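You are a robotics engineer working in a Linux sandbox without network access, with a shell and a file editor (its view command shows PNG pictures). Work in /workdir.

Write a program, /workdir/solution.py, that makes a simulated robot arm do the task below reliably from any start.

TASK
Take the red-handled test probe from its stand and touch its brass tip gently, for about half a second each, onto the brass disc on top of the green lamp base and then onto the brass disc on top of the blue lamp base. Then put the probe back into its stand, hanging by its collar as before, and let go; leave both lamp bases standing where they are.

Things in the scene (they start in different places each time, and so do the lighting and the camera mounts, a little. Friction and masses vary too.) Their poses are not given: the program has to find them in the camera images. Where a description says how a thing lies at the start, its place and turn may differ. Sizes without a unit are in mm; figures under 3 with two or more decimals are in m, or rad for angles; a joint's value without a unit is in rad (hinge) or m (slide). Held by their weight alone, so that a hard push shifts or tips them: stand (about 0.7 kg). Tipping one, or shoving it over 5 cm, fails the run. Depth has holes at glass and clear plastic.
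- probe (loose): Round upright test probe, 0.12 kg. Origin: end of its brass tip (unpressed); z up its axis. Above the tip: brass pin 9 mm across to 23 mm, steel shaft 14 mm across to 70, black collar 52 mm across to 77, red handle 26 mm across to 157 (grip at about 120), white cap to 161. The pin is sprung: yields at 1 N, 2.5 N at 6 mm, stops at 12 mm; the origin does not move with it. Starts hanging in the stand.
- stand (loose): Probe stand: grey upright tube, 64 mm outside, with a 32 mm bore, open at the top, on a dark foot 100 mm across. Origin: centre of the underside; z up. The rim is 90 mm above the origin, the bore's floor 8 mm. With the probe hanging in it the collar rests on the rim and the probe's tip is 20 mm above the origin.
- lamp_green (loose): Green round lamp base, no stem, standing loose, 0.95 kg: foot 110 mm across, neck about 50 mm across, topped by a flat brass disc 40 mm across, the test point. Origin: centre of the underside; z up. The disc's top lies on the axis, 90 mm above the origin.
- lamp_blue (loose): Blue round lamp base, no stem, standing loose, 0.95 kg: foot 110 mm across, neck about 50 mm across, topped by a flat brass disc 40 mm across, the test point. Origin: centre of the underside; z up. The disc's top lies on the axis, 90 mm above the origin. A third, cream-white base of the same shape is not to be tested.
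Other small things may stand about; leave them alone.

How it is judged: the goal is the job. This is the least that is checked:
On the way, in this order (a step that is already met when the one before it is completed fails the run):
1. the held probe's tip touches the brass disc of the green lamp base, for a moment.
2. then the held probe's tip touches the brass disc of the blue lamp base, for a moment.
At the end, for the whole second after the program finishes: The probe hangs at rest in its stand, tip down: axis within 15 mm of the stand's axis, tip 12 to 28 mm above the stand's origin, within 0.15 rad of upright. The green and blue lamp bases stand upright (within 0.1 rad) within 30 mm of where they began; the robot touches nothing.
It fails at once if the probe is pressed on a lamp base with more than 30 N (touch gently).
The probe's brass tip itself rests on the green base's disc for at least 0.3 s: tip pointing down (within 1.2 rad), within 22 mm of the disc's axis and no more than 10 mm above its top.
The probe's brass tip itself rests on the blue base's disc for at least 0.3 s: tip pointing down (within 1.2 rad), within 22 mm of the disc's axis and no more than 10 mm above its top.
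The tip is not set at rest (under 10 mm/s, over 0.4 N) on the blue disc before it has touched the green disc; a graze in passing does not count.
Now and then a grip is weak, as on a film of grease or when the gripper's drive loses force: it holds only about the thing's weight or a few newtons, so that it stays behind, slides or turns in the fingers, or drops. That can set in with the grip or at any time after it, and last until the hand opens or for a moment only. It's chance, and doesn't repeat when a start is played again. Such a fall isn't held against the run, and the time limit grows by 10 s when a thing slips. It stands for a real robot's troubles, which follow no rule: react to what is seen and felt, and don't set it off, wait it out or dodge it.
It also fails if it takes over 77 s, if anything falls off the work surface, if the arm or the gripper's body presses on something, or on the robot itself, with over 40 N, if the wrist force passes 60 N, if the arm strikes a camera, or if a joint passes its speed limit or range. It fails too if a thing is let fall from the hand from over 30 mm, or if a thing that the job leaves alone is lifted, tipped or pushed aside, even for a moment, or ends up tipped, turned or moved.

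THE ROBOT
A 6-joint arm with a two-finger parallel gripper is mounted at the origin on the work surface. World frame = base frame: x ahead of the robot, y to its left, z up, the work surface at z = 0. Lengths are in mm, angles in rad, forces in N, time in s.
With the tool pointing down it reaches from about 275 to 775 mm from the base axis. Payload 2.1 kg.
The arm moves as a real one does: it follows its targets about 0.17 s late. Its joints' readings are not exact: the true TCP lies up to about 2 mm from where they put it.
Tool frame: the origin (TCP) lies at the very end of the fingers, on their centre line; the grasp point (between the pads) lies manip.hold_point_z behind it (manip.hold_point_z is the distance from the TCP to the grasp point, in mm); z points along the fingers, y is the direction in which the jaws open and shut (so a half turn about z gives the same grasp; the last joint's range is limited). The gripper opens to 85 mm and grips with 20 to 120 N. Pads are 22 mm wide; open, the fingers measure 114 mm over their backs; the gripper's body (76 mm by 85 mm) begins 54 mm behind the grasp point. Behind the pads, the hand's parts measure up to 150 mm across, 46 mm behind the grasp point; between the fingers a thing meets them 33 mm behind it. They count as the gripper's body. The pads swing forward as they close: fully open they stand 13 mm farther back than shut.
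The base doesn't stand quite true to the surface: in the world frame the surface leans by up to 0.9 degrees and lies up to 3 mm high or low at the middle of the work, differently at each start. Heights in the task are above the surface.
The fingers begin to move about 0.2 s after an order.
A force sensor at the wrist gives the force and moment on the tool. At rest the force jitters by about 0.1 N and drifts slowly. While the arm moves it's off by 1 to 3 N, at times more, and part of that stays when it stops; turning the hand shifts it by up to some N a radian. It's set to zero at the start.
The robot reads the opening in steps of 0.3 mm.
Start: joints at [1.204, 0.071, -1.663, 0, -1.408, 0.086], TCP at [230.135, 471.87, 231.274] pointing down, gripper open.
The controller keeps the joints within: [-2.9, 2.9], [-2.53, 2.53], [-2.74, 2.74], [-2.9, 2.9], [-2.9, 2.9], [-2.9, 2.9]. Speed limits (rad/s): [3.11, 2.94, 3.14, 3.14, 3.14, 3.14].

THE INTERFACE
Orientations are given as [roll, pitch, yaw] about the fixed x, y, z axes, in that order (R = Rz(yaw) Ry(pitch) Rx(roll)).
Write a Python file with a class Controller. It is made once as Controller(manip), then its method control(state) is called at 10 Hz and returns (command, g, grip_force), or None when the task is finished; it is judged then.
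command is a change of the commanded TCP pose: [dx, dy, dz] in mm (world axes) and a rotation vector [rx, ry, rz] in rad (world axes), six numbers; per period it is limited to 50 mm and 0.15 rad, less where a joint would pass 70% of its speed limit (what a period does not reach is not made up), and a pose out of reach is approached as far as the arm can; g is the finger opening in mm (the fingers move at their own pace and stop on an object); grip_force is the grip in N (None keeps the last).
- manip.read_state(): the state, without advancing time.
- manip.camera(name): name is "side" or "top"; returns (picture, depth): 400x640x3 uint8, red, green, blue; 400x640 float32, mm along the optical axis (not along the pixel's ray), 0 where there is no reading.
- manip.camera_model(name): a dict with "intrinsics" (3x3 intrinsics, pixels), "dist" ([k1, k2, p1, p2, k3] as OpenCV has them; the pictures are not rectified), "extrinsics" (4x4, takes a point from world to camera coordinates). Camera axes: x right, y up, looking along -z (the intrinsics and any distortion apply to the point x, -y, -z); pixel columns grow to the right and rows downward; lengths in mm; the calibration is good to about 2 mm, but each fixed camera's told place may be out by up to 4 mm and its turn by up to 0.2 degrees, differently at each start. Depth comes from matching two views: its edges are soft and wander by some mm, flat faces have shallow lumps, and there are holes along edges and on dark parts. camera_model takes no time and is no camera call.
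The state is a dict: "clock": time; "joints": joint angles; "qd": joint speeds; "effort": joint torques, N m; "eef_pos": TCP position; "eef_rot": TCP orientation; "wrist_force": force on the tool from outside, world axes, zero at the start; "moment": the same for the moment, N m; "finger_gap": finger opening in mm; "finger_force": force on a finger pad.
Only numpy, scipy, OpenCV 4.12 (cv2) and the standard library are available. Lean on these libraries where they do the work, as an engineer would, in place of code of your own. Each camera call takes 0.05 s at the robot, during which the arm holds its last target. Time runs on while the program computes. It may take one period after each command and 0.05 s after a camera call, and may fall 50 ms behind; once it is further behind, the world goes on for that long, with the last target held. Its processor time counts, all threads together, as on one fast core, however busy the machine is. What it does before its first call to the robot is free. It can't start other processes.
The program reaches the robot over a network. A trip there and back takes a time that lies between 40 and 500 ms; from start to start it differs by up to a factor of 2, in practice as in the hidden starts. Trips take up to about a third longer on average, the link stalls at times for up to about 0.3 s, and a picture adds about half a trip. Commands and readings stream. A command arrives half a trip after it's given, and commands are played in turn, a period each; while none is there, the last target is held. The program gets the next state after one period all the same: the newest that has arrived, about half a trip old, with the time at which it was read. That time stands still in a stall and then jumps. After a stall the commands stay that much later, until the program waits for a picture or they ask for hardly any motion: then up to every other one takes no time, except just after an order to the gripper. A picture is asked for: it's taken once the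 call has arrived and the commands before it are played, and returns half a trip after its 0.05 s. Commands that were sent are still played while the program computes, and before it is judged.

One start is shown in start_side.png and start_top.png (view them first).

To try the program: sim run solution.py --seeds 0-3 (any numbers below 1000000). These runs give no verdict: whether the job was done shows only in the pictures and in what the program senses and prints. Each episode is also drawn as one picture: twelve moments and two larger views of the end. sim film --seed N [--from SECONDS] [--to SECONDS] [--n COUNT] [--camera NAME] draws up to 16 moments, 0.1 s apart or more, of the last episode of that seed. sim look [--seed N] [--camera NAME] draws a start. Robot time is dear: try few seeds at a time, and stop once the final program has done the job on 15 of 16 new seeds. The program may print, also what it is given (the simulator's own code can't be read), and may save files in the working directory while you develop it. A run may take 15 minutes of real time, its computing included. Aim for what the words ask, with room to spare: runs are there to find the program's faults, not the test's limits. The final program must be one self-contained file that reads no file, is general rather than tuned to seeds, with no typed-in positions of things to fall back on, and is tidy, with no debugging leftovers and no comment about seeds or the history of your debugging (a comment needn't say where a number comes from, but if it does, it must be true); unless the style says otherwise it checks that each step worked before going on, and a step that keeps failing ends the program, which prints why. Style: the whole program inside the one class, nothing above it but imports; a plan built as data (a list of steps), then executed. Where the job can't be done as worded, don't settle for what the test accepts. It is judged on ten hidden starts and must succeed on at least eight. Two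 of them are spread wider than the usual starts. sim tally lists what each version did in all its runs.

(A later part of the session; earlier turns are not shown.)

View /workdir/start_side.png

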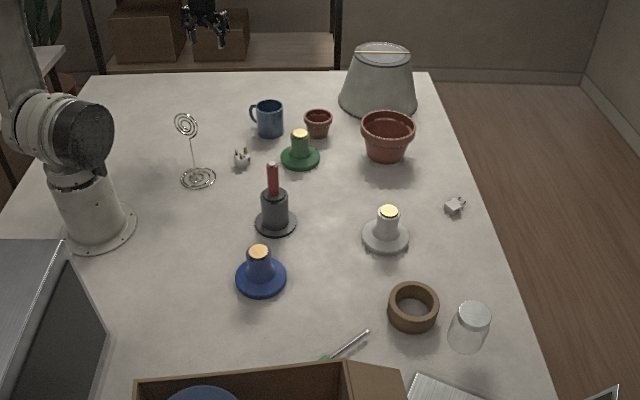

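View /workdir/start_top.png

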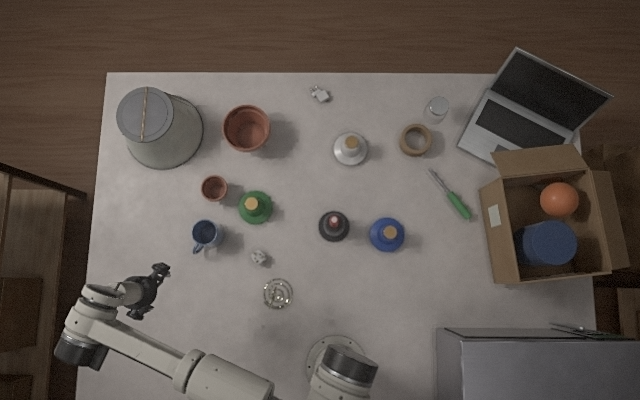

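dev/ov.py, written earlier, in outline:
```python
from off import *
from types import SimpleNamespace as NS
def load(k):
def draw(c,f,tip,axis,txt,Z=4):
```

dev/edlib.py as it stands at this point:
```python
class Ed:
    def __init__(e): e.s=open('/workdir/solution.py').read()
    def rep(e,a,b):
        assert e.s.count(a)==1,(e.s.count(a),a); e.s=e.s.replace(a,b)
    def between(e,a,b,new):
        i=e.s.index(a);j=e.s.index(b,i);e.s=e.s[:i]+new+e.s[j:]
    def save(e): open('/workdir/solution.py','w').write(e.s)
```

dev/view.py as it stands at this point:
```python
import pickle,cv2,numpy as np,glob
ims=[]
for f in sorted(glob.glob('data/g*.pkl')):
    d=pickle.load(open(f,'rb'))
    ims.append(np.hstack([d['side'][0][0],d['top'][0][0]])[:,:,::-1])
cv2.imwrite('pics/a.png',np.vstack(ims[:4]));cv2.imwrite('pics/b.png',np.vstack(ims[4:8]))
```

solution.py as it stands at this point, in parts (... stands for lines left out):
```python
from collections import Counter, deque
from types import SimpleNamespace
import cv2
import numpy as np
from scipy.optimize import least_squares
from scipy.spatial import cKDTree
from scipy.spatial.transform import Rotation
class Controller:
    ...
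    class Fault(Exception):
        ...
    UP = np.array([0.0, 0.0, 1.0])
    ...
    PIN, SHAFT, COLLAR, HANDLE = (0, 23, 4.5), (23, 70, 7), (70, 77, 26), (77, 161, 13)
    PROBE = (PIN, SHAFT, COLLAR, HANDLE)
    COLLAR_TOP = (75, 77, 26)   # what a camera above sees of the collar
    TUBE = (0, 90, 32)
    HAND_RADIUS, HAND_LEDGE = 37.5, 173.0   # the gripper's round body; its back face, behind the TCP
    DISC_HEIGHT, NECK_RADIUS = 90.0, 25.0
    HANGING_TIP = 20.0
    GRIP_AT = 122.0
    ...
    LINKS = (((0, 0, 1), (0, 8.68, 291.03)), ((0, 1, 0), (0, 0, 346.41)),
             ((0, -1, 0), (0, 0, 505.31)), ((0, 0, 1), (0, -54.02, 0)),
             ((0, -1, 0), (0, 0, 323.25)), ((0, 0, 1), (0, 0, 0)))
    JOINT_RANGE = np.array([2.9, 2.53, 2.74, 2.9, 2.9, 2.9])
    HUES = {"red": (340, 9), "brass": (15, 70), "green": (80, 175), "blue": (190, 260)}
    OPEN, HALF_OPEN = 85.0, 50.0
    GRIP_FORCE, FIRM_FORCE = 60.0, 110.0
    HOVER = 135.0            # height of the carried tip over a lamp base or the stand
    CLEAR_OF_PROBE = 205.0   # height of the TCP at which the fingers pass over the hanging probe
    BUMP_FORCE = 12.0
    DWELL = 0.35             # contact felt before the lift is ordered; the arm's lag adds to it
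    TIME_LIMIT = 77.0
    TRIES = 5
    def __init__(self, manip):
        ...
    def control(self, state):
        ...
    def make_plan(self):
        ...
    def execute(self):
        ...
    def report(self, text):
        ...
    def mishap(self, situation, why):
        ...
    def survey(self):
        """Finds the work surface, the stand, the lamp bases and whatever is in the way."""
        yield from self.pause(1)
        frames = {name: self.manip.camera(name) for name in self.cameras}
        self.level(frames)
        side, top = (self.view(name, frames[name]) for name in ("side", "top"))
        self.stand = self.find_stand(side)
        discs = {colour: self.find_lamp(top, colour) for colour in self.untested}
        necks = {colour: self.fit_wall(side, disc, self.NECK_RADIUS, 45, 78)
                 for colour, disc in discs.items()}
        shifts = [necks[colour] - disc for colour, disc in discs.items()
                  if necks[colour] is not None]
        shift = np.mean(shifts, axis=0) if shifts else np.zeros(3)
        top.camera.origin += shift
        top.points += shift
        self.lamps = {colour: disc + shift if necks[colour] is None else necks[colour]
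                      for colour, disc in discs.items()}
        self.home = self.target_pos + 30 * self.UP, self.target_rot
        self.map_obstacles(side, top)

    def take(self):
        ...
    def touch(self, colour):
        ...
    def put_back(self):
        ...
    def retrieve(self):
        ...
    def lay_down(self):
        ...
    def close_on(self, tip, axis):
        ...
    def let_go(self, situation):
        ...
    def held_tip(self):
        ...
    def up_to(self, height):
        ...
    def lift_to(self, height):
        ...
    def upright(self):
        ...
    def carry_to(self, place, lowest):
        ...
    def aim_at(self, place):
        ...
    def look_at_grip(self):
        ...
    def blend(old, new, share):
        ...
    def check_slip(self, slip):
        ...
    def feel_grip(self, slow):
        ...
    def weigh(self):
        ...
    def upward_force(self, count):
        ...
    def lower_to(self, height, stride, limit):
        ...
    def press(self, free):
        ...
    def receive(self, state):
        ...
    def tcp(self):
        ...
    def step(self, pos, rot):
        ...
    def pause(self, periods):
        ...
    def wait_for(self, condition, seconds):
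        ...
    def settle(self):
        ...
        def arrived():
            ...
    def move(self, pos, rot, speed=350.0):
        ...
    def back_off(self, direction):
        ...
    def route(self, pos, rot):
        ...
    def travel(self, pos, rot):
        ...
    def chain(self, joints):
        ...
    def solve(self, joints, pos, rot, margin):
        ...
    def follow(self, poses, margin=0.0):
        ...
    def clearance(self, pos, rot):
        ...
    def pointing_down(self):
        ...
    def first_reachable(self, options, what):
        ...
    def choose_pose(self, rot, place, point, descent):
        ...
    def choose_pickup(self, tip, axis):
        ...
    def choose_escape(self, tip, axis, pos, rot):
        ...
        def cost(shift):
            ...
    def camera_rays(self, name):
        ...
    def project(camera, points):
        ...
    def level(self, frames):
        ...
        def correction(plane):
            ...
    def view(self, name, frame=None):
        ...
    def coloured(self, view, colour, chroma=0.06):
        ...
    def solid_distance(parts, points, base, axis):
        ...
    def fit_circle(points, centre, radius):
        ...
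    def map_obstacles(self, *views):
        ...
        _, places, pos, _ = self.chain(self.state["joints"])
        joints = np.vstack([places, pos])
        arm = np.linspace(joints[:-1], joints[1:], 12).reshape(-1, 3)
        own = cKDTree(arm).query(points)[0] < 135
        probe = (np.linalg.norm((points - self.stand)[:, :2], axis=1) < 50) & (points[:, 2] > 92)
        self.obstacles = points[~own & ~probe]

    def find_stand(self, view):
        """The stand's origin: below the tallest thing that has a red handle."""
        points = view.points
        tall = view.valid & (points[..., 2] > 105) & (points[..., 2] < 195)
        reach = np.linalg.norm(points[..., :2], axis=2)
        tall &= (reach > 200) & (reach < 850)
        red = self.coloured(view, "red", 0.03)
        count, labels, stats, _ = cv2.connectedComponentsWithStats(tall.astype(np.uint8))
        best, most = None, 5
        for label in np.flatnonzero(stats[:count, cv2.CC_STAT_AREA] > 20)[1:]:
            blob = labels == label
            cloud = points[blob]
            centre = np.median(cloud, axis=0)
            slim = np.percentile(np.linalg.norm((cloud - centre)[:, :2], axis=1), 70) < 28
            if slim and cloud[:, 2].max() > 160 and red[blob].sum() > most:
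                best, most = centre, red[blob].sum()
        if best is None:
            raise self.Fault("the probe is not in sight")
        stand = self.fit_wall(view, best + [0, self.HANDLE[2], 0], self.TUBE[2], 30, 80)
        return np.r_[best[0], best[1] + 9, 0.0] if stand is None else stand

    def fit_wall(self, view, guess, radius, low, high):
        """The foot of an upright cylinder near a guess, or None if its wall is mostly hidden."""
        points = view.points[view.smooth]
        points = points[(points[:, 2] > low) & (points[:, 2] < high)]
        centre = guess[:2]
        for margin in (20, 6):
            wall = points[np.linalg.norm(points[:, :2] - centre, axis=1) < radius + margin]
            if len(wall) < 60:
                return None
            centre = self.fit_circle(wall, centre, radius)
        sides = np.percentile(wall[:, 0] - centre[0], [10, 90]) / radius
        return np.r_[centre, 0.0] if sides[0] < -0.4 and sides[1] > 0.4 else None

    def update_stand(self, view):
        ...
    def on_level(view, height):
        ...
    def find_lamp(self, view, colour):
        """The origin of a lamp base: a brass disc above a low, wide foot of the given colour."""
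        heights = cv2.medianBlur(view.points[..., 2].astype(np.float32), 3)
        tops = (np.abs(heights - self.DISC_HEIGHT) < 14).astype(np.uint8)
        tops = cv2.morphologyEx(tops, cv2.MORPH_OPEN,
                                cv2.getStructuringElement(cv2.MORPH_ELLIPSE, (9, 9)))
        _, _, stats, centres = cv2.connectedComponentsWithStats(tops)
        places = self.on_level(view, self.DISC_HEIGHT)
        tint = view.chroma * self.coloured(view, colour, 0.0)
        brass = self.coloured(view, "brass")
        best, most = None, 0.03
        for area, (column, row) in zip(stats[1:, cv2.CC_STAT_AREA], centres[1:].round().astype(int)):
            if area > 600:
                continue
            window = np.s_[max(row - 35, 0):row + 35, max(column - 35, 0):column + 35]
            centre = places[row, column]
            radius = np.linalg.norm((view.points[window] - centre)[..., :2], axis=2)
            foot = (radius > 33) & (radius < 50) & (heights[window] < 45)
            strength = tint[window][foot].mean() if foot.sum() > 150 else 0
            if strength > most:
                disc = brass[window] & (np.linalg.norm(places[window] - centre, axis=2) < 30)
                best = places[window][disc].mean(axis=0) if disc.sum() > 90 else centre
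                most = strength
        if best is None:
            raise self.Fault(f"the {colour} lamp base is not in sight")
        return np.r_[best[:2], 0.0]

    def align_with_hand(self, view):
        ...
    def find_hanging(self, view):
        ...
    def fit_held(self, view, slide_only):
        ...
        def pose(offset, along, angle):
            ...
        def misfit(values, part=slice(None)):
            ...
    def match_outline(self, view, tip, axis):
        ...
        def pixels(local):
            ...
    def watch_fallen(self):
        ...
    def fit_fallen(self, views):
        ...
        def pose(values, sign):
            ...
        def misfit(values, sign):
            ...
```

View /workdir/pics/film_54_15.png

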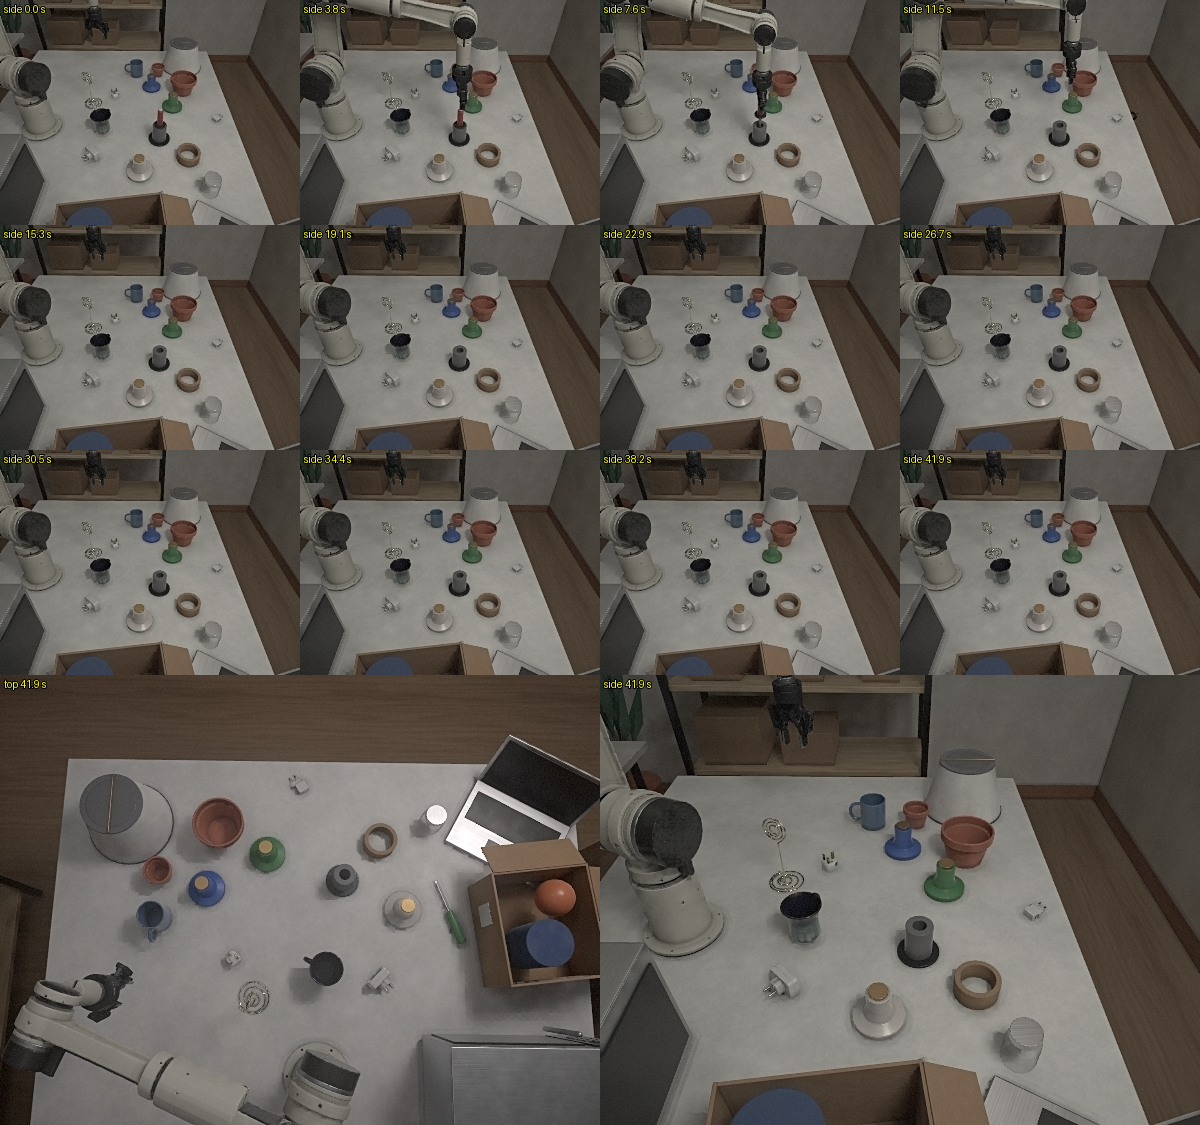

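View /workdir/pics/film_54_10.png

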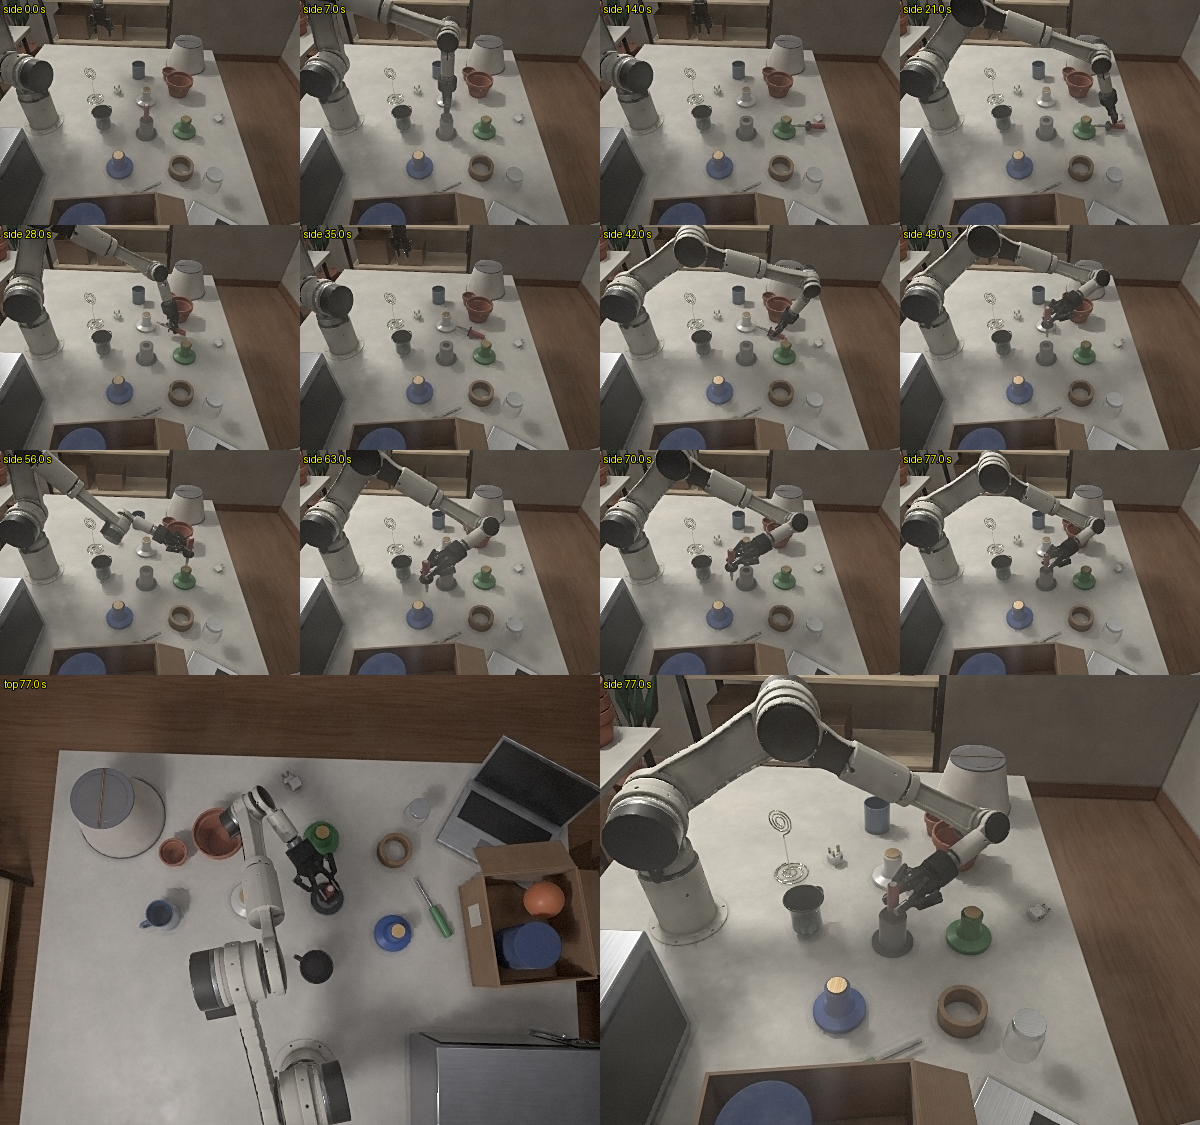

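```bash
cd /workdir; cat > dev/t9.py <<'E'
from ov import *
R=[]
for k in map(int,sys.argv[1:]):
    log,fr,M=pickle.load(open('data/r%03d.pkl'%k,'rb'))
    tops=[x for x in fr if x[0]=='top'];sides=[x for x in fr if x[0]=='side']
    d=lambda a,b:np.clip(128+2*(a[1][0].astype(int)-b[1][0]),0,255).astype(np.uint8)[50:350,120:560,::-1]
    after=[x for x in sides if x[2]['clock']==tops[1][2]['clock']][-1]
    R.append(np.hstack([d(tops[1],tops[0]),d(tops[-1],tops[1]),d(after,sides[0]),d(sides[-1],after)]))
cv2.imwrite('pics/a.png',np.vstack(R))
E
python3 dev/t9.py 14 16 17
```

View /workdir/pics/a.png

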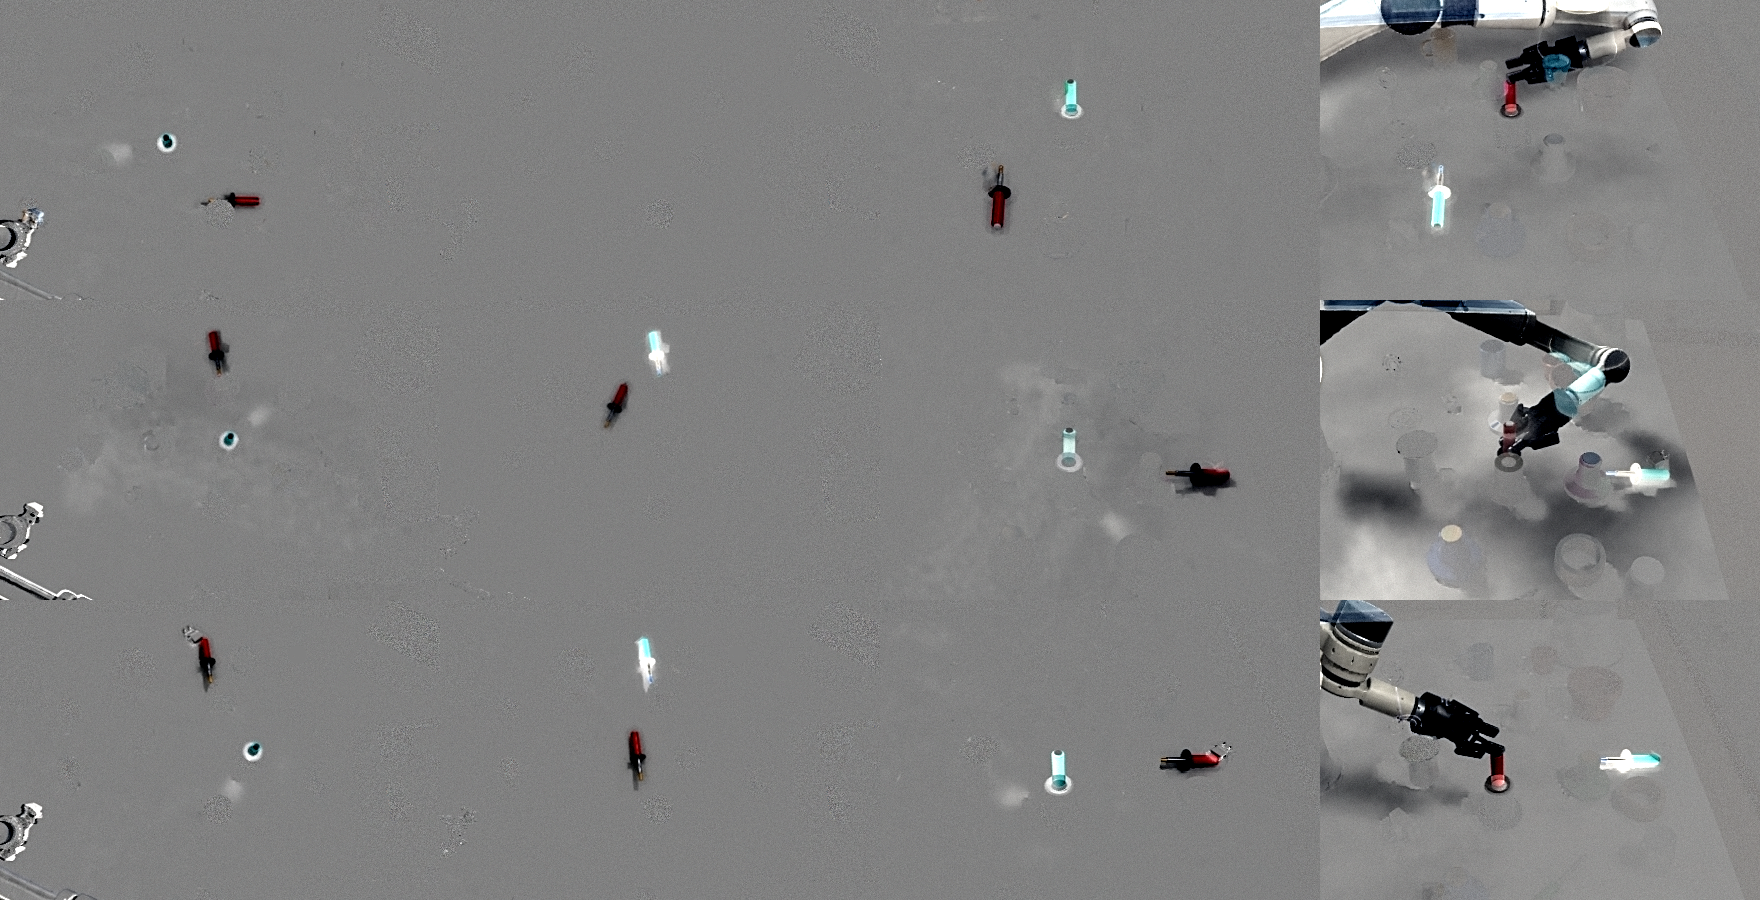

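```bash
cd /workdir; cat > dev/ed6.py <<'E'
from edlib import Ed
e=Ed()
e.between("    def find_stand(","    def fit_wall(",'''    def find_stand(self, view):
        """The stand's origin: below the reddest place that has the shape of a hanging handle."""
        height = view.points[..., 2]
        red = view.smooth & (height > 115) & (height < 180) & self.coloured(view, "red", 0.03)
        places, weights = view.points[red] * [1, 1, 0], view.chroma[red]
        for _ in range(4):
            if len(places) < 20:
                break
            groups = cKDTree(places).query_ball_point(places, 20)
            group = max(groups, key=lambda members: weights[members].sum())
            face = places[group].mean(axis=0)
            away = (face - view.camera.origin) * [1, 1, 0]
            self.stand = face + 0.7 * self.HANDLE[2] * away / np.linalg.norm(away)
            if self.find_hanging(view) is not None:
                return self.stand
            others = np.linalg.norm(places - face, axis=1) > 40
            places, weights = places[others], weights[others]
        raise self.Fault("the probe is not in sight")

''')
e.rep("        self.stand = self.find_stand(side)\n","        self.find_stand(side)\n")
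e.rep("                return self.stand\n","                return\n")
e.rep('"""The stand\'s origin: below the reddest place that has the shape of a hanging handle."""','"""Places the stand below the reddest spot that has the shape of a hanging handle."""')
e.between("        best, most = None, 0.03","        if best is None:\n            raise self.Fault(f\"the {colour}",'''        best, most = None, 0.02
        for column, row in centres[1:][stats[1:, cv2.CC_STAT_AREA] < 600].round().astype(int):
            window = np.s_[max(row - 35, 0):row + 35, max(column - 35, 0):column + 35]
            centre = places[row, column]
            radius = np.linalg.norm((view.points[window] - centre)[..., :2], axis=2)
            foot = (radius > 33) & (radius < 50) & (heights[window] < 45)
            disc = brass[window] & (np.linalg.norm(places[window] - centre, axis=2) < 30)
            has_disc = disc.sum() > 80
            strength = tint[window][foot].sum() / max(foot.sum(), 300) * (1 if has_disc else 0.4)
            if strength > most:
                best, most = places[window][disc].mean(axis=0) if has_disc else centre, strength
''')
e.save()
E
python3 dev/ed6.py; cat > dev/t10.py <<'E'
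from ov import *
from scipy.spatial.transform import Rotation as Ro
rng=np.random.default_rng(0);bad=0;n=0
for f in sorted(glob.glob('data/g*.pkl')):
    d=pickle.load(open(f,'rb'));S=[]
    def tr(fr,ev,a):
        if fr.f_code.co_name=='find_lamp':
            seen={}
            def loc(fr,ev,a):
                L=fr.f_locals
                if 'strength' in L: seen[id(L['foot']),L['strength']]=L['strength']
                if ev=='return': S.append((np.array(sorted(set(seen.values()))[::-1][:2])*100,L['has_disc']))
                return loc
            return loc
    sys.settrace(tr);c=mk(d['st'],{n:d[n][1] for n in('side','top')},{n:d[n+'_m'] for n in('side','top')});sys.settrace(None)
    def go(p,r):
        R=c.route(p,r);q=c.follow(R)[-1];c.state=dict(c.state,joints=q);c.target_pos,c.target_rot=p,r;return max(w[0][2] for w in R[1:])
    lv=[go(*c.choose_pose(c.pointing_down(),c.stand+[0,0,205],np.zeros(3),85))]
    c.grip=NS(tip=np.array([0,0,104.]),axis=np.array([0,0,-1.]));c.probe='held'
    for L in (*c.lamps.values(),c.stand): lv.append(go(*c.choose_pose(c.upright(),L+[0,0,135],c.grip.tip,53)))
    for _ in range(4):
        a=rng.uniform(-.9,.9);r=rng.choice([290,330,740,775]);L=np.array([r*np.cos(a),r*np.sin(a),0])
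        if (np.linalg.norm((c.obstacles-L)[:,:2],axis=1)<60).any():continue
        n+=1
        try: go(*c.choose_pose(c.upright(),L+[0,0,135],c.grip.tip,53));go(*c.choose_pose(c.upright(),c.stand+[0,0,135],c.grip.tip,115))
        except c.Fault as e: print('FAIL',L,e);bad+=1
    print(f[5:8],c.stand[:2],[L[:2] for L in c.lamps.values()],[s[0] for s in S],np.array(lv))
print(bad,n)
E
python3 dev/t10.py
```

```bash
cd /workdir; cat solution.py | sed -n 1,470p
```

```text
g00 [422.8   2.5] [array([ 694.1, -161.9]), array([467.7, 315.6])] [array([21.5,  0.1]), array([44.3,  0.6])] [205. 239. 239. 239.]
g01 [544.8  58.3] [array([548.7, 227.2]), array([ 562.3, -324.7])] [array([18.3,  0.2]), array([36.7,  0. ])] [205. 239. 239. 239.]
g02 [ 524.8 -117.4] [array([ 510.8, -269.3]), array([614.2,  -3.2])] [array([18.3,  0. ]), array([40.7,  0.5])] [205. 239. 239. 239.]
g03 [494. -52.] [array([701.4, -47.9]), array([ 427.3, -319.7])] [array([18.3,  0. ]), array([38.3,  0.4])] [205.  241.2 239.  239. ]
g04 [547.4 -40.2] [array([695.6,  11.9]), array([365.8, 208. ])] [array([18.3,  0. ]), array([38.2,  0.5])] [205. 239. 239. 239.]
g05 [548.2 -75.4] [array([554.7, 347.8]), array([ 466. , -251.2])] [array([17.5,  2.3]), array([44.4,  0.3])] [205. 239. 239. 239.]
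g06 [550.1  70.2] [array([601.3, -72.7]), array([ 414.9, -245.2])] [array([15.6,  0.1]), array([31.1,  0.2])] [205. 239. 239. 239.]
g07 [496.3  88.5] [array([ 477.3, -220.1]), array([595.3,  -4.3])] [array([17.4,  0.4]), array([38.3,  0.5])] [205. 239. 239. 239.]
g08 [503.6 -48.7] [array([684.8, -25.1]), array([ 403.6, -246. ])] [array([20.2,  0. ]), array([34.6,  1.6])] [205. 239. 239. 239.]
g09 [533.9 -89.1] [array([ 498. , -293.6]), array([581.8,  61.6])] [array([19.6,  0. ]), array([41.5,  2. ])] [205. 239. 239. 239.]
g10 [555.7  25.3] [array([445.3, 159.5]), array([712.5,  24.6])] [array([23.3,  0. ]), array([38.2,  1.1])] [205. 239. 239. 239.]
g11 [475.7  96.8] [array([591.9, -11.4]), array([530.1, 259.8])] [array([15.7,  0. ]), array([29.3,  1.9])] [205. 239. 239. 239.]
g12 [538.3 -30.9] [array([696.9, -60.7]), array([ 517.7, -231.2])] [array([15.2,  0.7]), array([29.3,  0.9])] [205.  239.2 239.  239. ]
g13 [432.  -61.6] [array([515.9, 124.8]), array([596.5, -94.7])] [array([16.6,  0.1]), array([40.1,  0.1])] [205. 239. 239. 239.]
g14 [425.9 110.9] [array([574. , -23.5]), array([ 493.9, -337.1])] [array([19.5,  0.2]), array([37.1,  0.2])] [205. 239. 239. 239.]
g15 [ 578.3 -132.6] [array([651.5, -13.9]), array([ 520. , -356.6])] [array([21.3,  0.1]), array([43.2,  3.9])] [205. 239. 239. 239.]
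g16 [490.9 124. ] [array([ 532.2, -335. ]), array([416.8, 330.9])] [array([17. ,  0.2]), array([37. ,  0.1])] [205. 239. 239. 239.]
g17 [505.7 -77.4] [array([614.9, 124.4]), array([688.8, -42.1])] [array([19.5,  0.1]), array([37.9,  2.1])] [205. 239. 239. 239.]
g18 [596.8  97.3] [array([665.7, -61.1]), array([ 458.4, -318.8])] [array([17.,  0.]), array([36.1,  0.1])] [205. 239. 239. 239.]
g19 [511.2 -58.4] [array([ 374.2, -215.2]), array([716.5,  -2. ])] [array([20.1,  0. ]), array([38.5,  1.3])] [205. 239. 239. 239.]
g20 [535.  -37.5] [array([562. , 185.6]), array([702.6, -28.8])] [array([20. ,  2.6]), array([40.3,  0.5])] [205. 239. 239. 239.]
g21 [554.5 140.1] [array([665.9,   5. ]), array([ 494.9, -197.1])] [array([20.5,  0.8]), array([38.,  0.])] [205. 239. 239. 239.]
g22 [447.6  22.1] [array([ 685.9, -142.8]), array([439.8, 209.6])] [array([16.8,  0. ]), array([39.8,  0.6])] [205. 239. 239. 239.]
g23 [445.7  -7.7] [array([ 396.3, -247.8]), array([411.8, 246.1])] [array([20.1,  0. ]), array([32.3,  0.9])] [205. 239. 239. 239.]
g24 [482.  -86.8] [array([ 488.9, -255.4]), array([652.4,  33.1])] [array([17.3,  0.1]), array([38.9,  2. ])] [205. 239. 239. 239.]
g25 [543.7  13.5] [array([ 600.8, -301.3]), array([694.2, -18.3])] [array([14.2,  0.1]), array([33.5,  1.5])] [205. 239. 239. 239.]
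g26 [505.7   3. ] [array([ 416.4, -194.8]), array([640., 178.])] [array([22. ,  2.6]), array([43.2,  0.8])] [205.  240.2 239.  239. ]
g27 [ 597.6 -128.9] [array([455.1, 193.9]), array([633.5,  13.9])] [array([16.9,  0. ]), array([35.1,  1. ])] [205. 239. 239. 239.]
g28 [493.1 -67.8] [array([334.8, 295.1]), array([537.6, 141.5])] [array([14.1,  0. ]), array([38.1,  0.4])] [205. 239. 239. 239.]
0 28
```

```text
from collections import Counter, deque
from types import SimpleNamespace

import cv2
import numpy as np
from scipy.optimize import least_squares
from scipy.spatial import cKDTree
from scipy.spatial.transform import Rotation


class Controller:
    """Takes the probe from its stand, touches the green and the blue disc, and puts it back.

    The plan is a list of steps. Each step is a generator that yields one command per period
    and raises a Fault if its check fails; the plan is then rebuilt from where the probe is.
    Geometry is in the table frame: the side camera's view of the world, levelled so that
    the work surface is z = 0. Units are mm, rad, N and s.
    """

    class Fault(Exception):
        """A step did not work."""

    UP = np.array([0.0, 0.0, 1.0])

    # Solids of revolution, as stacked cylinders: (bottom, top, radius).
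    PIN, SHAFT, COLLAR, HANDLE = (0, 23, 4.5), (23, 70, 7), (70, 77, 26), (77, 161, 13)
    PROBE = (PIN, SHAFT, COLLAR, HANDLE)
    COLLAR_TOP = (75, 77, 26)   # what a camera above sees of the collar
    TUBE = (0, 90, 32)
    HAND_RADIUS, HAND_LEDGE = 37.5, 173.0   # the gripper's round body; its back face, behind the TCP
    DISC_HEIGHT, NECK_RADIUS = 90.0, 25.0
    HANGING_TIP = 20.0
    GRIP_AT = 122.0

    # The arm: each joint's axis and the link that follows it, fitted to logged poses.
    LINKS = (((0, 0, 1), (0, 8.68, 291.03)), ((0, 1, 0), (0, 0, 346.41)),
             ((0, -1, 0), (0, 0, 505.31)), ((0, 0, 1), (0, -54.02, 0)),
             ((0, -1, 0), (0, 0, 323.25)), ((0, 0, 1), (0, 0, 0)))
    JOINT_RANGE = np.array([2.9, 2.53, 2.74, 2.9, 2.9, 2.9])

    HUES = {"red": (340, 9), "brass": (15, 70), "green": (80, 175), "blue": (190, 260)}

    OPEN, HALF_OPEN = 85.0, 50.0
    GRIP_FORCE, FIRM_FORCE = 60.0, 110.0
    HOVER = 135.0            # height of the carried tip over a lamp base or the stand
    CLEAR_OF_PROBE = 205.0   # height of the TCP at which the fingers pass over the hanging probe
    BUMP_FORCE = 12.0
    DWELL = 0.35             # contact felt before the lift is ordered; the arm's lag adds to it
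    TIME_LIMIT = 77.0
    TRIES = 5

    def __init__(self, manip):
        self.manip = manip
        self.cameras = {name: self.camera_rays(name) for name in ("side", "top")}
        self.base_rot, self.base_pos = Rotation.identity(), np.zeros(3)
        self.forces = deque(maxlen=4)
        self.state = None
        self.receive(manip.read_state())
        self.target_pos, self.target_rot = self.tcp()
        self.opening, self.force = self.OPEN, self.GRIP_FORCE

        self.lamps = {}
        self.stand = None
        self.untested = ["green", "blue"]
        self.probe = "hanging"   # or "lost"; in the hand: "held", "unsound" or "inverted"
        self.grip = None         # the held probe's tip and axis in the tool frame
        self.last_view = None
        self.commands = self.execute()

    def control(self, state):
        self.receive(state)
        command = next(self.commands, None)
        return None if command is None else (command, self.opening, self.force)

    # ------------------------------------------------------------------ plan

    def make_plan(self):
        """The steps that lead from the present situation to the end of the job."""
        touches = [(self.touch, colour) for colour in self.untested]
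        whole_job = [(self.take,), *touches, (self.put_back,)]
        if not self.lamps:
            return [(self.survey,), *whole_job]
        if self.probe == "hanging":
            return whole_job if touches else []
        if self.probe == "lost":
            return [(self.retrieve,)]
        if self.probe == "inverted":
            return [(self.lay_down,), (self.retrieve,)]
        time_to_regrip = self.TIME_LIMIT - self.state["clock"] > 27 + 8 * len(touches)
        if self.probe == "unsound" and touches and time_to_regrip:
            return [(self.put_back,), *whole_job]
        return [*touches, (self.put_back,)]

    def execute(self):
        failures = Counter()
        while plan := self.make_plan():
            for action, *arguments in plan:
                name = " ".join([action.__name__, *arguments])
                try:
                    yield from action(*arguments)
                except self.Fault as fault:
                    failures[name] += 1
                    self.report(f"{name} failed: {fault}")
                    if failures[name] >= self.TRIES:
                        self.report(f"giving up: {name} failed {self.TRIES} times")
                        return
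                    if self.probe == "held" and self.grip.axis[2] > -0.9:
                        self.probe = "unsound"   # a slanting grip is not worth another try
                    break
                self.report(f"{name} done")
        self.report("job done")

    def report(self, text):
        print(f"{self.state['clock']:5.1f} s  {text}")

    def mishap(self, situation, why):
        """Notes that the probe has slipped or is lost; returns the fault to raise."""
        self.probe, self.force = situation, self.FIRM_FORCE
        if situation == "lost":
            self.grip = None
        return self.Fault(why)

    # ----------------------------------------------------------------- steps

    def survey(self):
        """Finds the work surface, the stand, the lamp bases and whatever is in the way."""
        yield from self.pause(1)
        frames = {name: self.manip.camera(name) for name in self.cameras}
        self.level(frames)
        side, top = (self.view(name, frames[name]) for name in ("side", "top"))
        self.find_stand(side)
        discs = {colour: self.find_lamp(top, colour) for colour in self.untested}
        necks = {colour: self.fit_wall(side, disc, self.NECK_RADIUS, 45, 78)
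                 for colour, disc in discs.items()}
        shifts = [necks[colour] - disc for colour, disc in discs.items()
                  if necks[colour] is not None]
        shift = np.mean(shifts, axis=0) if shifts else np.zeros(3)
        top.camera.origin += shift
        top.points += shift
        self.lamps = {colour: disc + shift if necks[colour] is None else necks[colour]
                      for colour, disc in discs.items()}
        self.home = self.target_pos + 30 * self.UP, self.target_rot
        self.map_obstacles(side, top)

    def take(self):
        """Grips the hanging probe by its handle and lifts it out of the stand."""
        self.opening, self.force = self.OPEN, self.GRIP_FORCE
        hover = self.stand + self.CLEAR_OF_PROBE * self.UP
        rot = self.choose_pose(self.pointing_down(), hover, np.zeros(3), 85)[1]
        yield from self.travel(hover, rot)
        view = self.view("side")
        self.align_with_hand(view)
        tip = self.find_hanging(view)
        if tip is None:
            raise self.mishap("lost", "the probe is not in its stand")
        pos = tip + (self.GRIP_AT - self.manip.hold_point_z) * self.UP
        yield from self.move(np.r_[pos[:2], self.target_pos[2]], rot)
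        yield from self.move(pos, rot, speed=120)
        yield from self.close_on(tip, self.UP)
        yield from self.lift_to(self.HOVER)
        self.check_slip((yield from self.look_at_grip()))

    def touch(self, colour):
        """Rests the tip on a lamp base's disc, pressing the sprung pin in about half way."""
        disc = self.lamps[colour]
        yield from self.carry_to(disc, self.DISC_HEIGHT - 8)
        self.check_slip((yield from self.look_at_grip()))
        yield from self.aim_at(disc)
        aimed = self.grip
        free = yield from self.weigh()
        pressed = yield from self.lower_to(self.DISC_HEIGHT + 9, 2.4, free + 1.3)
        if not pressed:
            pressed = yield from self.press((yield from self.weigh()))
        error = self.held_tip()[2] - self.DISC_HEIGHT
        touched = pressed and -13 < error < 4
        if touched:
            self.untested.remove(colour)
        yield from self.lift_to(self.HOVER)
        slip = yield from self.look_at_grip()
        if touched and np.linalg.norm(np.cross(self.grip.tip - aimed.tip, aimed.axis)) > 12:
            touched = False
            self.untested.insert(0, colour)
        self.check_slip(slip)
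        if not touched:
            raise self.Fault(f"no sure contact with the disc (tip {error:+.0f} mm from its top)")

    def put_back(self):
        """Lowers the probe into the stand, lets go, and checks that it hangs there."""
        rim = self.TUBE[1]
        if np.linalg.norm((self.held_tip() - self.stand)[:2]) > 12:
            yield from self.carry_to(self.stand, self.HANGING_TIP)
        yield from self.look_at_grip()
        if self.held_tip()[2] > rim:
            self.update_stand(self.last_view)
            yield from self.aim_at(self.stand)
        free = yield from self.weigh()
        blocked = yield from self.lower_to(self.HANGING_TIP + 18, 3.0, free + 2.0)
        if not blocked:
            yield from self.settle()
            self.grip = self.fit_held(self.view("side"), slide_only=True) or self.grip
            yield from self.lower_to(self.HANGING_TIP + 7, 2.0, free + 2.0)
            yield from self.lower_to(self.HANGING_TIP + 1, 0.7, free + 1.0)
        else:
            self.grip = self.fit_held(self.view("side"), slide_only=True) or self.grip
            if self.held_tip()[2] > self.HANGING_TIP + 20:
                yield from self.lift_to(self.HOVER)
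                raise self.Fault("the probe caught on the stand")
        yield from self.let_go("hanging")
        if self.find_hanging(self.view("side")) is None:
            raise self.mishap("lost", "the probe does not hang in its stand")

    def retrieve(self):
        """Finds a probe that has left the hand and, unless it is in its stand, picks it up."""
        yield from self.let_go("lost")
        self.opening = self.HALF_OPEN
        if self.find_hanging(self.view("side")) is None:
            yield from self.travel(*self.home)
        if self.find_hanging(self.view("side")) is not None:
            self.probe = "hanging"
            return
        tip, axis = yield from self.watch_fallen()
        pos, rot = self.choose_pickup(tip, axis)
        back = rot.apply([0, 0, -1.0])
        free = pos + self.choose_escape(tip, axis, pos, rot)
        yield from self.travel(pos + 70 * back, rot)
        yield from self.move(pos + 12 * back, rot, speed=120)
        yield from self.move(pos, rot, speed=30)
        yield from self.close_on(tip, axis)
        self.probe = "unsound" if self.grip.axis[2] < 0 else "inverted"
        yield from self.move(free, rot, speed=100)
        yield from self.move(np.r_[free[:2], max(free[2], 240.0)], rot, speed=220)
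        if self.probe == "unsound":
            yield from self.carry_to(self.stand, self.HANGING_TIP)
            yield from self.look_at_grip()
            self.probe = "held"

    def lay_down(self):
        """Lays a probe that could only be gripped from the tip's side on a free spot."""
        spots = np.mgrid[380:661:20, -320:321:20].reshape(2, -1).T
        room = cKDTree(self.obstacles[:, :2]).query(spots)[0]
        way = np.linalg.norm(spots - self.target_pos[:2], axis=1)
        spot = spots[np.argmax(np.minimum(room, 125) - 0.02 * way)]
        axis = self.target_rot.apply(self.grip.axis)
        lying = np.r_[axis[:2] / np.linalg.norm(axis[:2]), -0.15]
        rot = Rotation.align_vectors([lying], [axis])[0] * self.target_rot
        collar = self.grip.tip + self.COLLAR[1] * self.grip.axis
        pos, rot = self.choose_pose(rot, np.r_[spot, self.COLLAR[2] + 24], collar, 20)
        yield from self.travel(pos, rot)
        yield from self.move(np.r_[pos[:2], max(pos[2] - 20, 14.0)], rot, speed=30)
        yield from self.settle()
        yield from self.let_go("lost")

    # ------------------------------------------------------ handling the probe

    def close_on(self, tip, axis):
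        """Shuts the fingers on the handle of the probe that lies at the given pose."""
        yield from self.settle()
        self.opening = 0.0
        yield from self.wait_for(lambda: self.state["finger_force"] > 0.7 * self.force
                                 or self.state["finger_gap"] < 15, 1.6)
        yield from self.pause(1)
        if not 20 < self.state["finger_gap"] < 31:
            raise self.mishap("lost", f"the fingers closed to {self.state['finger_gap']:.0f} mm")
        pos, rot = self.tcp()
        in_plane = np.array([1.0, 0.0, 1.0])
        axis = rot.inv().apply(axis) * in_plane
        self.grip = SimpleNamespace(tip=rot.inv().apply(tip - pos) * in_plane,
                                    axis=axis / np.linalg.norm(axis))
        self.probe = "held"

    def let_go(self, situation):
        """Opens the hand and lifts it clear of the probe."""
        self.probe, self.grip = "lost", None
        self.opening = np.clip(self.state["finger_gap"] + 15, self.HALF_OPEN, self.OPEN)
        yield from self.wait_for(lambda: self.state["finger_gap"] > self.opening - 6, 2.0)
        if self.state["finger_gap"] < self.opening - 12:
            raise self.Fault("the fingers do not open")
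        self.probe = situation
        if self.target_pos[2] < self.CLEAR_OF_PROBE:
            yield from self.move(np.r_[self.target_pos[:2], self.CLEAR_OF_PROBE], self.target_rot,
                                 speed=180)
        yield from self.settle()

    def held_tip(self):
        pos, rot = self.tcp()
        return pos + rot.apply(self.grip.tip)

    def up_to(self, height):
        """The vertical shift of the target that brings the held tip to a height."""
        return (height - (self.target_pos + self.target_rot.apply(self.grip.tip))[2]) * self.UP

    def lift_to(self, height):
        yield from self.move(self.target_pos + self.up_to(height), self.target_rot, speed=140)

    def upright(self):
        """The hand's orientation, nearest to its present one, in which the probe is upright."""
        axis = self.target_rot.apply(self.grip.axis)
        return Rotation.align_vectors([self.UP], [axis])[0] * self.target_rot

    def carry_to(self, place, lowest):
        """Brings the probe, upright, over a place where its tip is to go down to a height."""
        tip = place + self.HOVER * self.UP
        yield from self.travel(*self.choose_pose(self.upright(), tip, self.grip.tip,
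                                                 self.HOVER - lowest))

    def aim_at(self, place):
        """Sets the probe upright with its tip close over a place, by the latest look at it."""
        rot = self.upright()
        tip = place + (self.DISC_HEIGHT + 22) * self.UP
        yield from self.move(tip - rot.apply(self.grip.tip), rot, speed=70)

    def look_at_grip(self):
        """Measures how the probe sits in the fingers; returns how far its tip has slipped.

        A small change counts as noise and is averaged in; a large one must be seen twice.
        """
        suspect = None
        for _ in range(4):
            yield from self.settle()
            self.last_view = self.view("side")
            seen = self.fit_held(self.last_view, slide_only=False)
            if seen is None:
                continue
            change = seen.tip - self.grip.tip
            if abs(change @ self.grip.axis) < 4.5 and np.linalg.norm(change) < 6:
                self.grip = self.blend(self.grip, seen, 0.4)
                return 0.0
            if suspect is not None:
                self.grip = self.blend(suspect, seen, 0.7)
                return np.linalg.norm(change)
            suspect = seen
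        self.grip = suspect or self.grip
        self.report("the grip cannot be made out well: going on by feel")
        return 0.0

    @staticmethod
    def blend(old, new, share):
        axis = old.axis + share * (new.axis - old.axis)
        return SimpleNamespace(tip=old.tip + share * (new.tip - old.tip),
                               axis=axis / np.linalg.norm(axis))

    def check_slip(self, slip):
        if slip and self.probe == "held":
            raise self.mishap("unsound", f"the probe has slipped by {slip:.0f} mm")

    def feel_grip(self, slow):
        """Fails if the fingers are empty. If they lose their force, squeezes harder, and fails
        as soon as the hand can stop without a jolt."""
        if self.grip is None:
            return
        if self.state["finger_gap"] < 15:
            raise self.mishap("lost", "the probe has left the fingers")
        if self.state["finger_force"] < 0.3 * self.GRIP_FORCE:
            self.force = self.FIRM_FORCE
            if self.probe == "held" and slow:
                raise self.mishap("unsound", "the fingers have lost their force")

    def weigh(self):
        """The upward force on the tool with the arm at rest."""
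        yield from self.settle()
        yield from self.pause(2)
        return self.upward_force(3)

    def upward_force(self, count):
        return np.mean([force[2] for force in list(self.forces)[-count:]])

    def lower_to(self, height, stride, limit):
        """Lowers the tip to a height; returns True if a lasting upward force stops it first."""
        while True:
            left = -self.up_to(height)[2]
            lead = self.tcp()[0][2] - self.target_pos[2]
            if self.upward_force(2) > limit:
                yield from self.step(self.target_pos + lead * self.UP, self.target_rot)
                if (yield from self.weigh()) > limit - 0.3:
                    return True
            elif left < 0.01 and lead < 1.5:
                return False
            else:
                down = np.clip(min(left, 4.5 * stride + 0.5 - lead), 0, stride)
                yield from self.step(self.target_pos - down * self.UP, self.target_rot)

    def press(self, free):
        """Creeps down until the pin is felt; returns True once it has been felt for a dwell."""
        since = None
        end = self.state["clock"] + 8
        while self.state["clock"] < end:
            push = self.upward_force(2) - free
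            lead = self.tcp()[0][2] - self.target_pos[2]
            down = 0.0
            if push > 0.9:
                since = since or self.state["clock"]
                if self.state["clock"] - since > self.DWELL and push > 1.2:
                    return True
                if lead < 1 and push <= 1.2:
                    down = 0.5
            elif self.held_tip()[2] < self.DISC_HEIGHT - 9:
                break
            else:
                since = None
                down = np.clip(4.5 - lead, 0, 0.8)
            yield from self.step(self.target_pos - down * self.UP, self.target_rot)
        return False

    # ---------------------------------------------------------------- motion

    def receive(self, state):
        if self.state is None or state["clock"] > self.state["clock"]:
            self.forces.append(np.array(state["wrist_force"]))
        self.state = state

    def tcp(self):
        return (self.base_rot.apply(self.state["eef_pos"]) + self.base_pos,
                self.base_rot * Rotation.from_euler("xyz", self.state["eef_rot"]))

    def step(self, pos, rot):
        """One period's command: moves the target to the given pose."""
        change = [pos - self.target_pos, (rot * self.target_rot.inv()).as_rotvec()]
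        self.target_pos, self.target_rot = pos, rot
        yield self.base_rot.inv().apply(change).ravel()
        self.feel_grip(slow=np.linalg.norm(change[0]) < 15)

    def pause(self, periods):
        for _ in range(periods):
            yield from self.step(self.target_pos, self.target_rot)

    def wait_for(self, condition, seconds):
        end = self.state["clock"] + seconds
        while not condition() and self.state["clock"] < end:
            yield from self.pause(1)

    def settle(self):
        """Waits until the arm rests at its target."""
        def arrived():
            pos, rot = self.tcp()
            return (np.linalg.norm(pos - self.target_pos) < 1.5
                    and (rot * self.target_rot.inv()).magnitude() < 0.01
                    and np.abs(self.state["qd"]).max() < 0.03)

        yield from self.wait_for(arrived, 2.5)
        if not arrived():
            self.target_pos, self.target_rot = self.tcp()
            raise self.Fault("the arm did not reach its target")

    def move(self, pos, rot, speed=350.0):
        """A smooth straight move that backs off if the hand bumps into something."""
        start, start_rot = self.target_pos, self.target_rot
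        path = self.follow([(start, start_rot), (pos, rot)])
        if path is None:
            raise self.Fault("the move is out of the arm's range")
        turn = (rot * start_rot.inv()).as_rotvec()
        distance, angle = np.linalg.norm(pos - start), np.linalg.norm(turn)
        sweep = np.abs(np.diff(path, axis=0)).max() * (len(path) - 1)
        seconds = max(1.5 * distance / speed, np.sqrt(6 * distance / 900),
                      1.5 * angle / 1.2, np.sqrt(6 * angle / 4), 1.5 * sweep / 1.6)
        rest = self.forces[-1]
        for u in np.linspace(0, 1, int(np.ceil(10 * seconds + 0.01)) + 1)[1:]:
            share = u * u * (3 - 2 * u)
            yield from self.step(start + share * (pos - start),
                                 Rotation.from_rotvec(share * turn) * start_rot)
            force = self.forces[-1]
            if np.linalg.norm(force - rest) > self.BUMP_FORCE < np.linalg.norm(force):
                yield from self.back_off((start - pos) / max(distance, 1.0))
                raise self.Fault("the hand bumped into something")

    def back_off(self, direction):
        """Returns to just short of where the arm was last seen."""
        pos, rot = self.tcp()
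        change = pos + 4 * direction - self.target_pos
        turn = (rot * self.target_rot.inv()).as_rotvec()
        count = int(max(np.linalg.norm(change) / 35, np.linalg.norm(turn) / 0.1)) + 1
```

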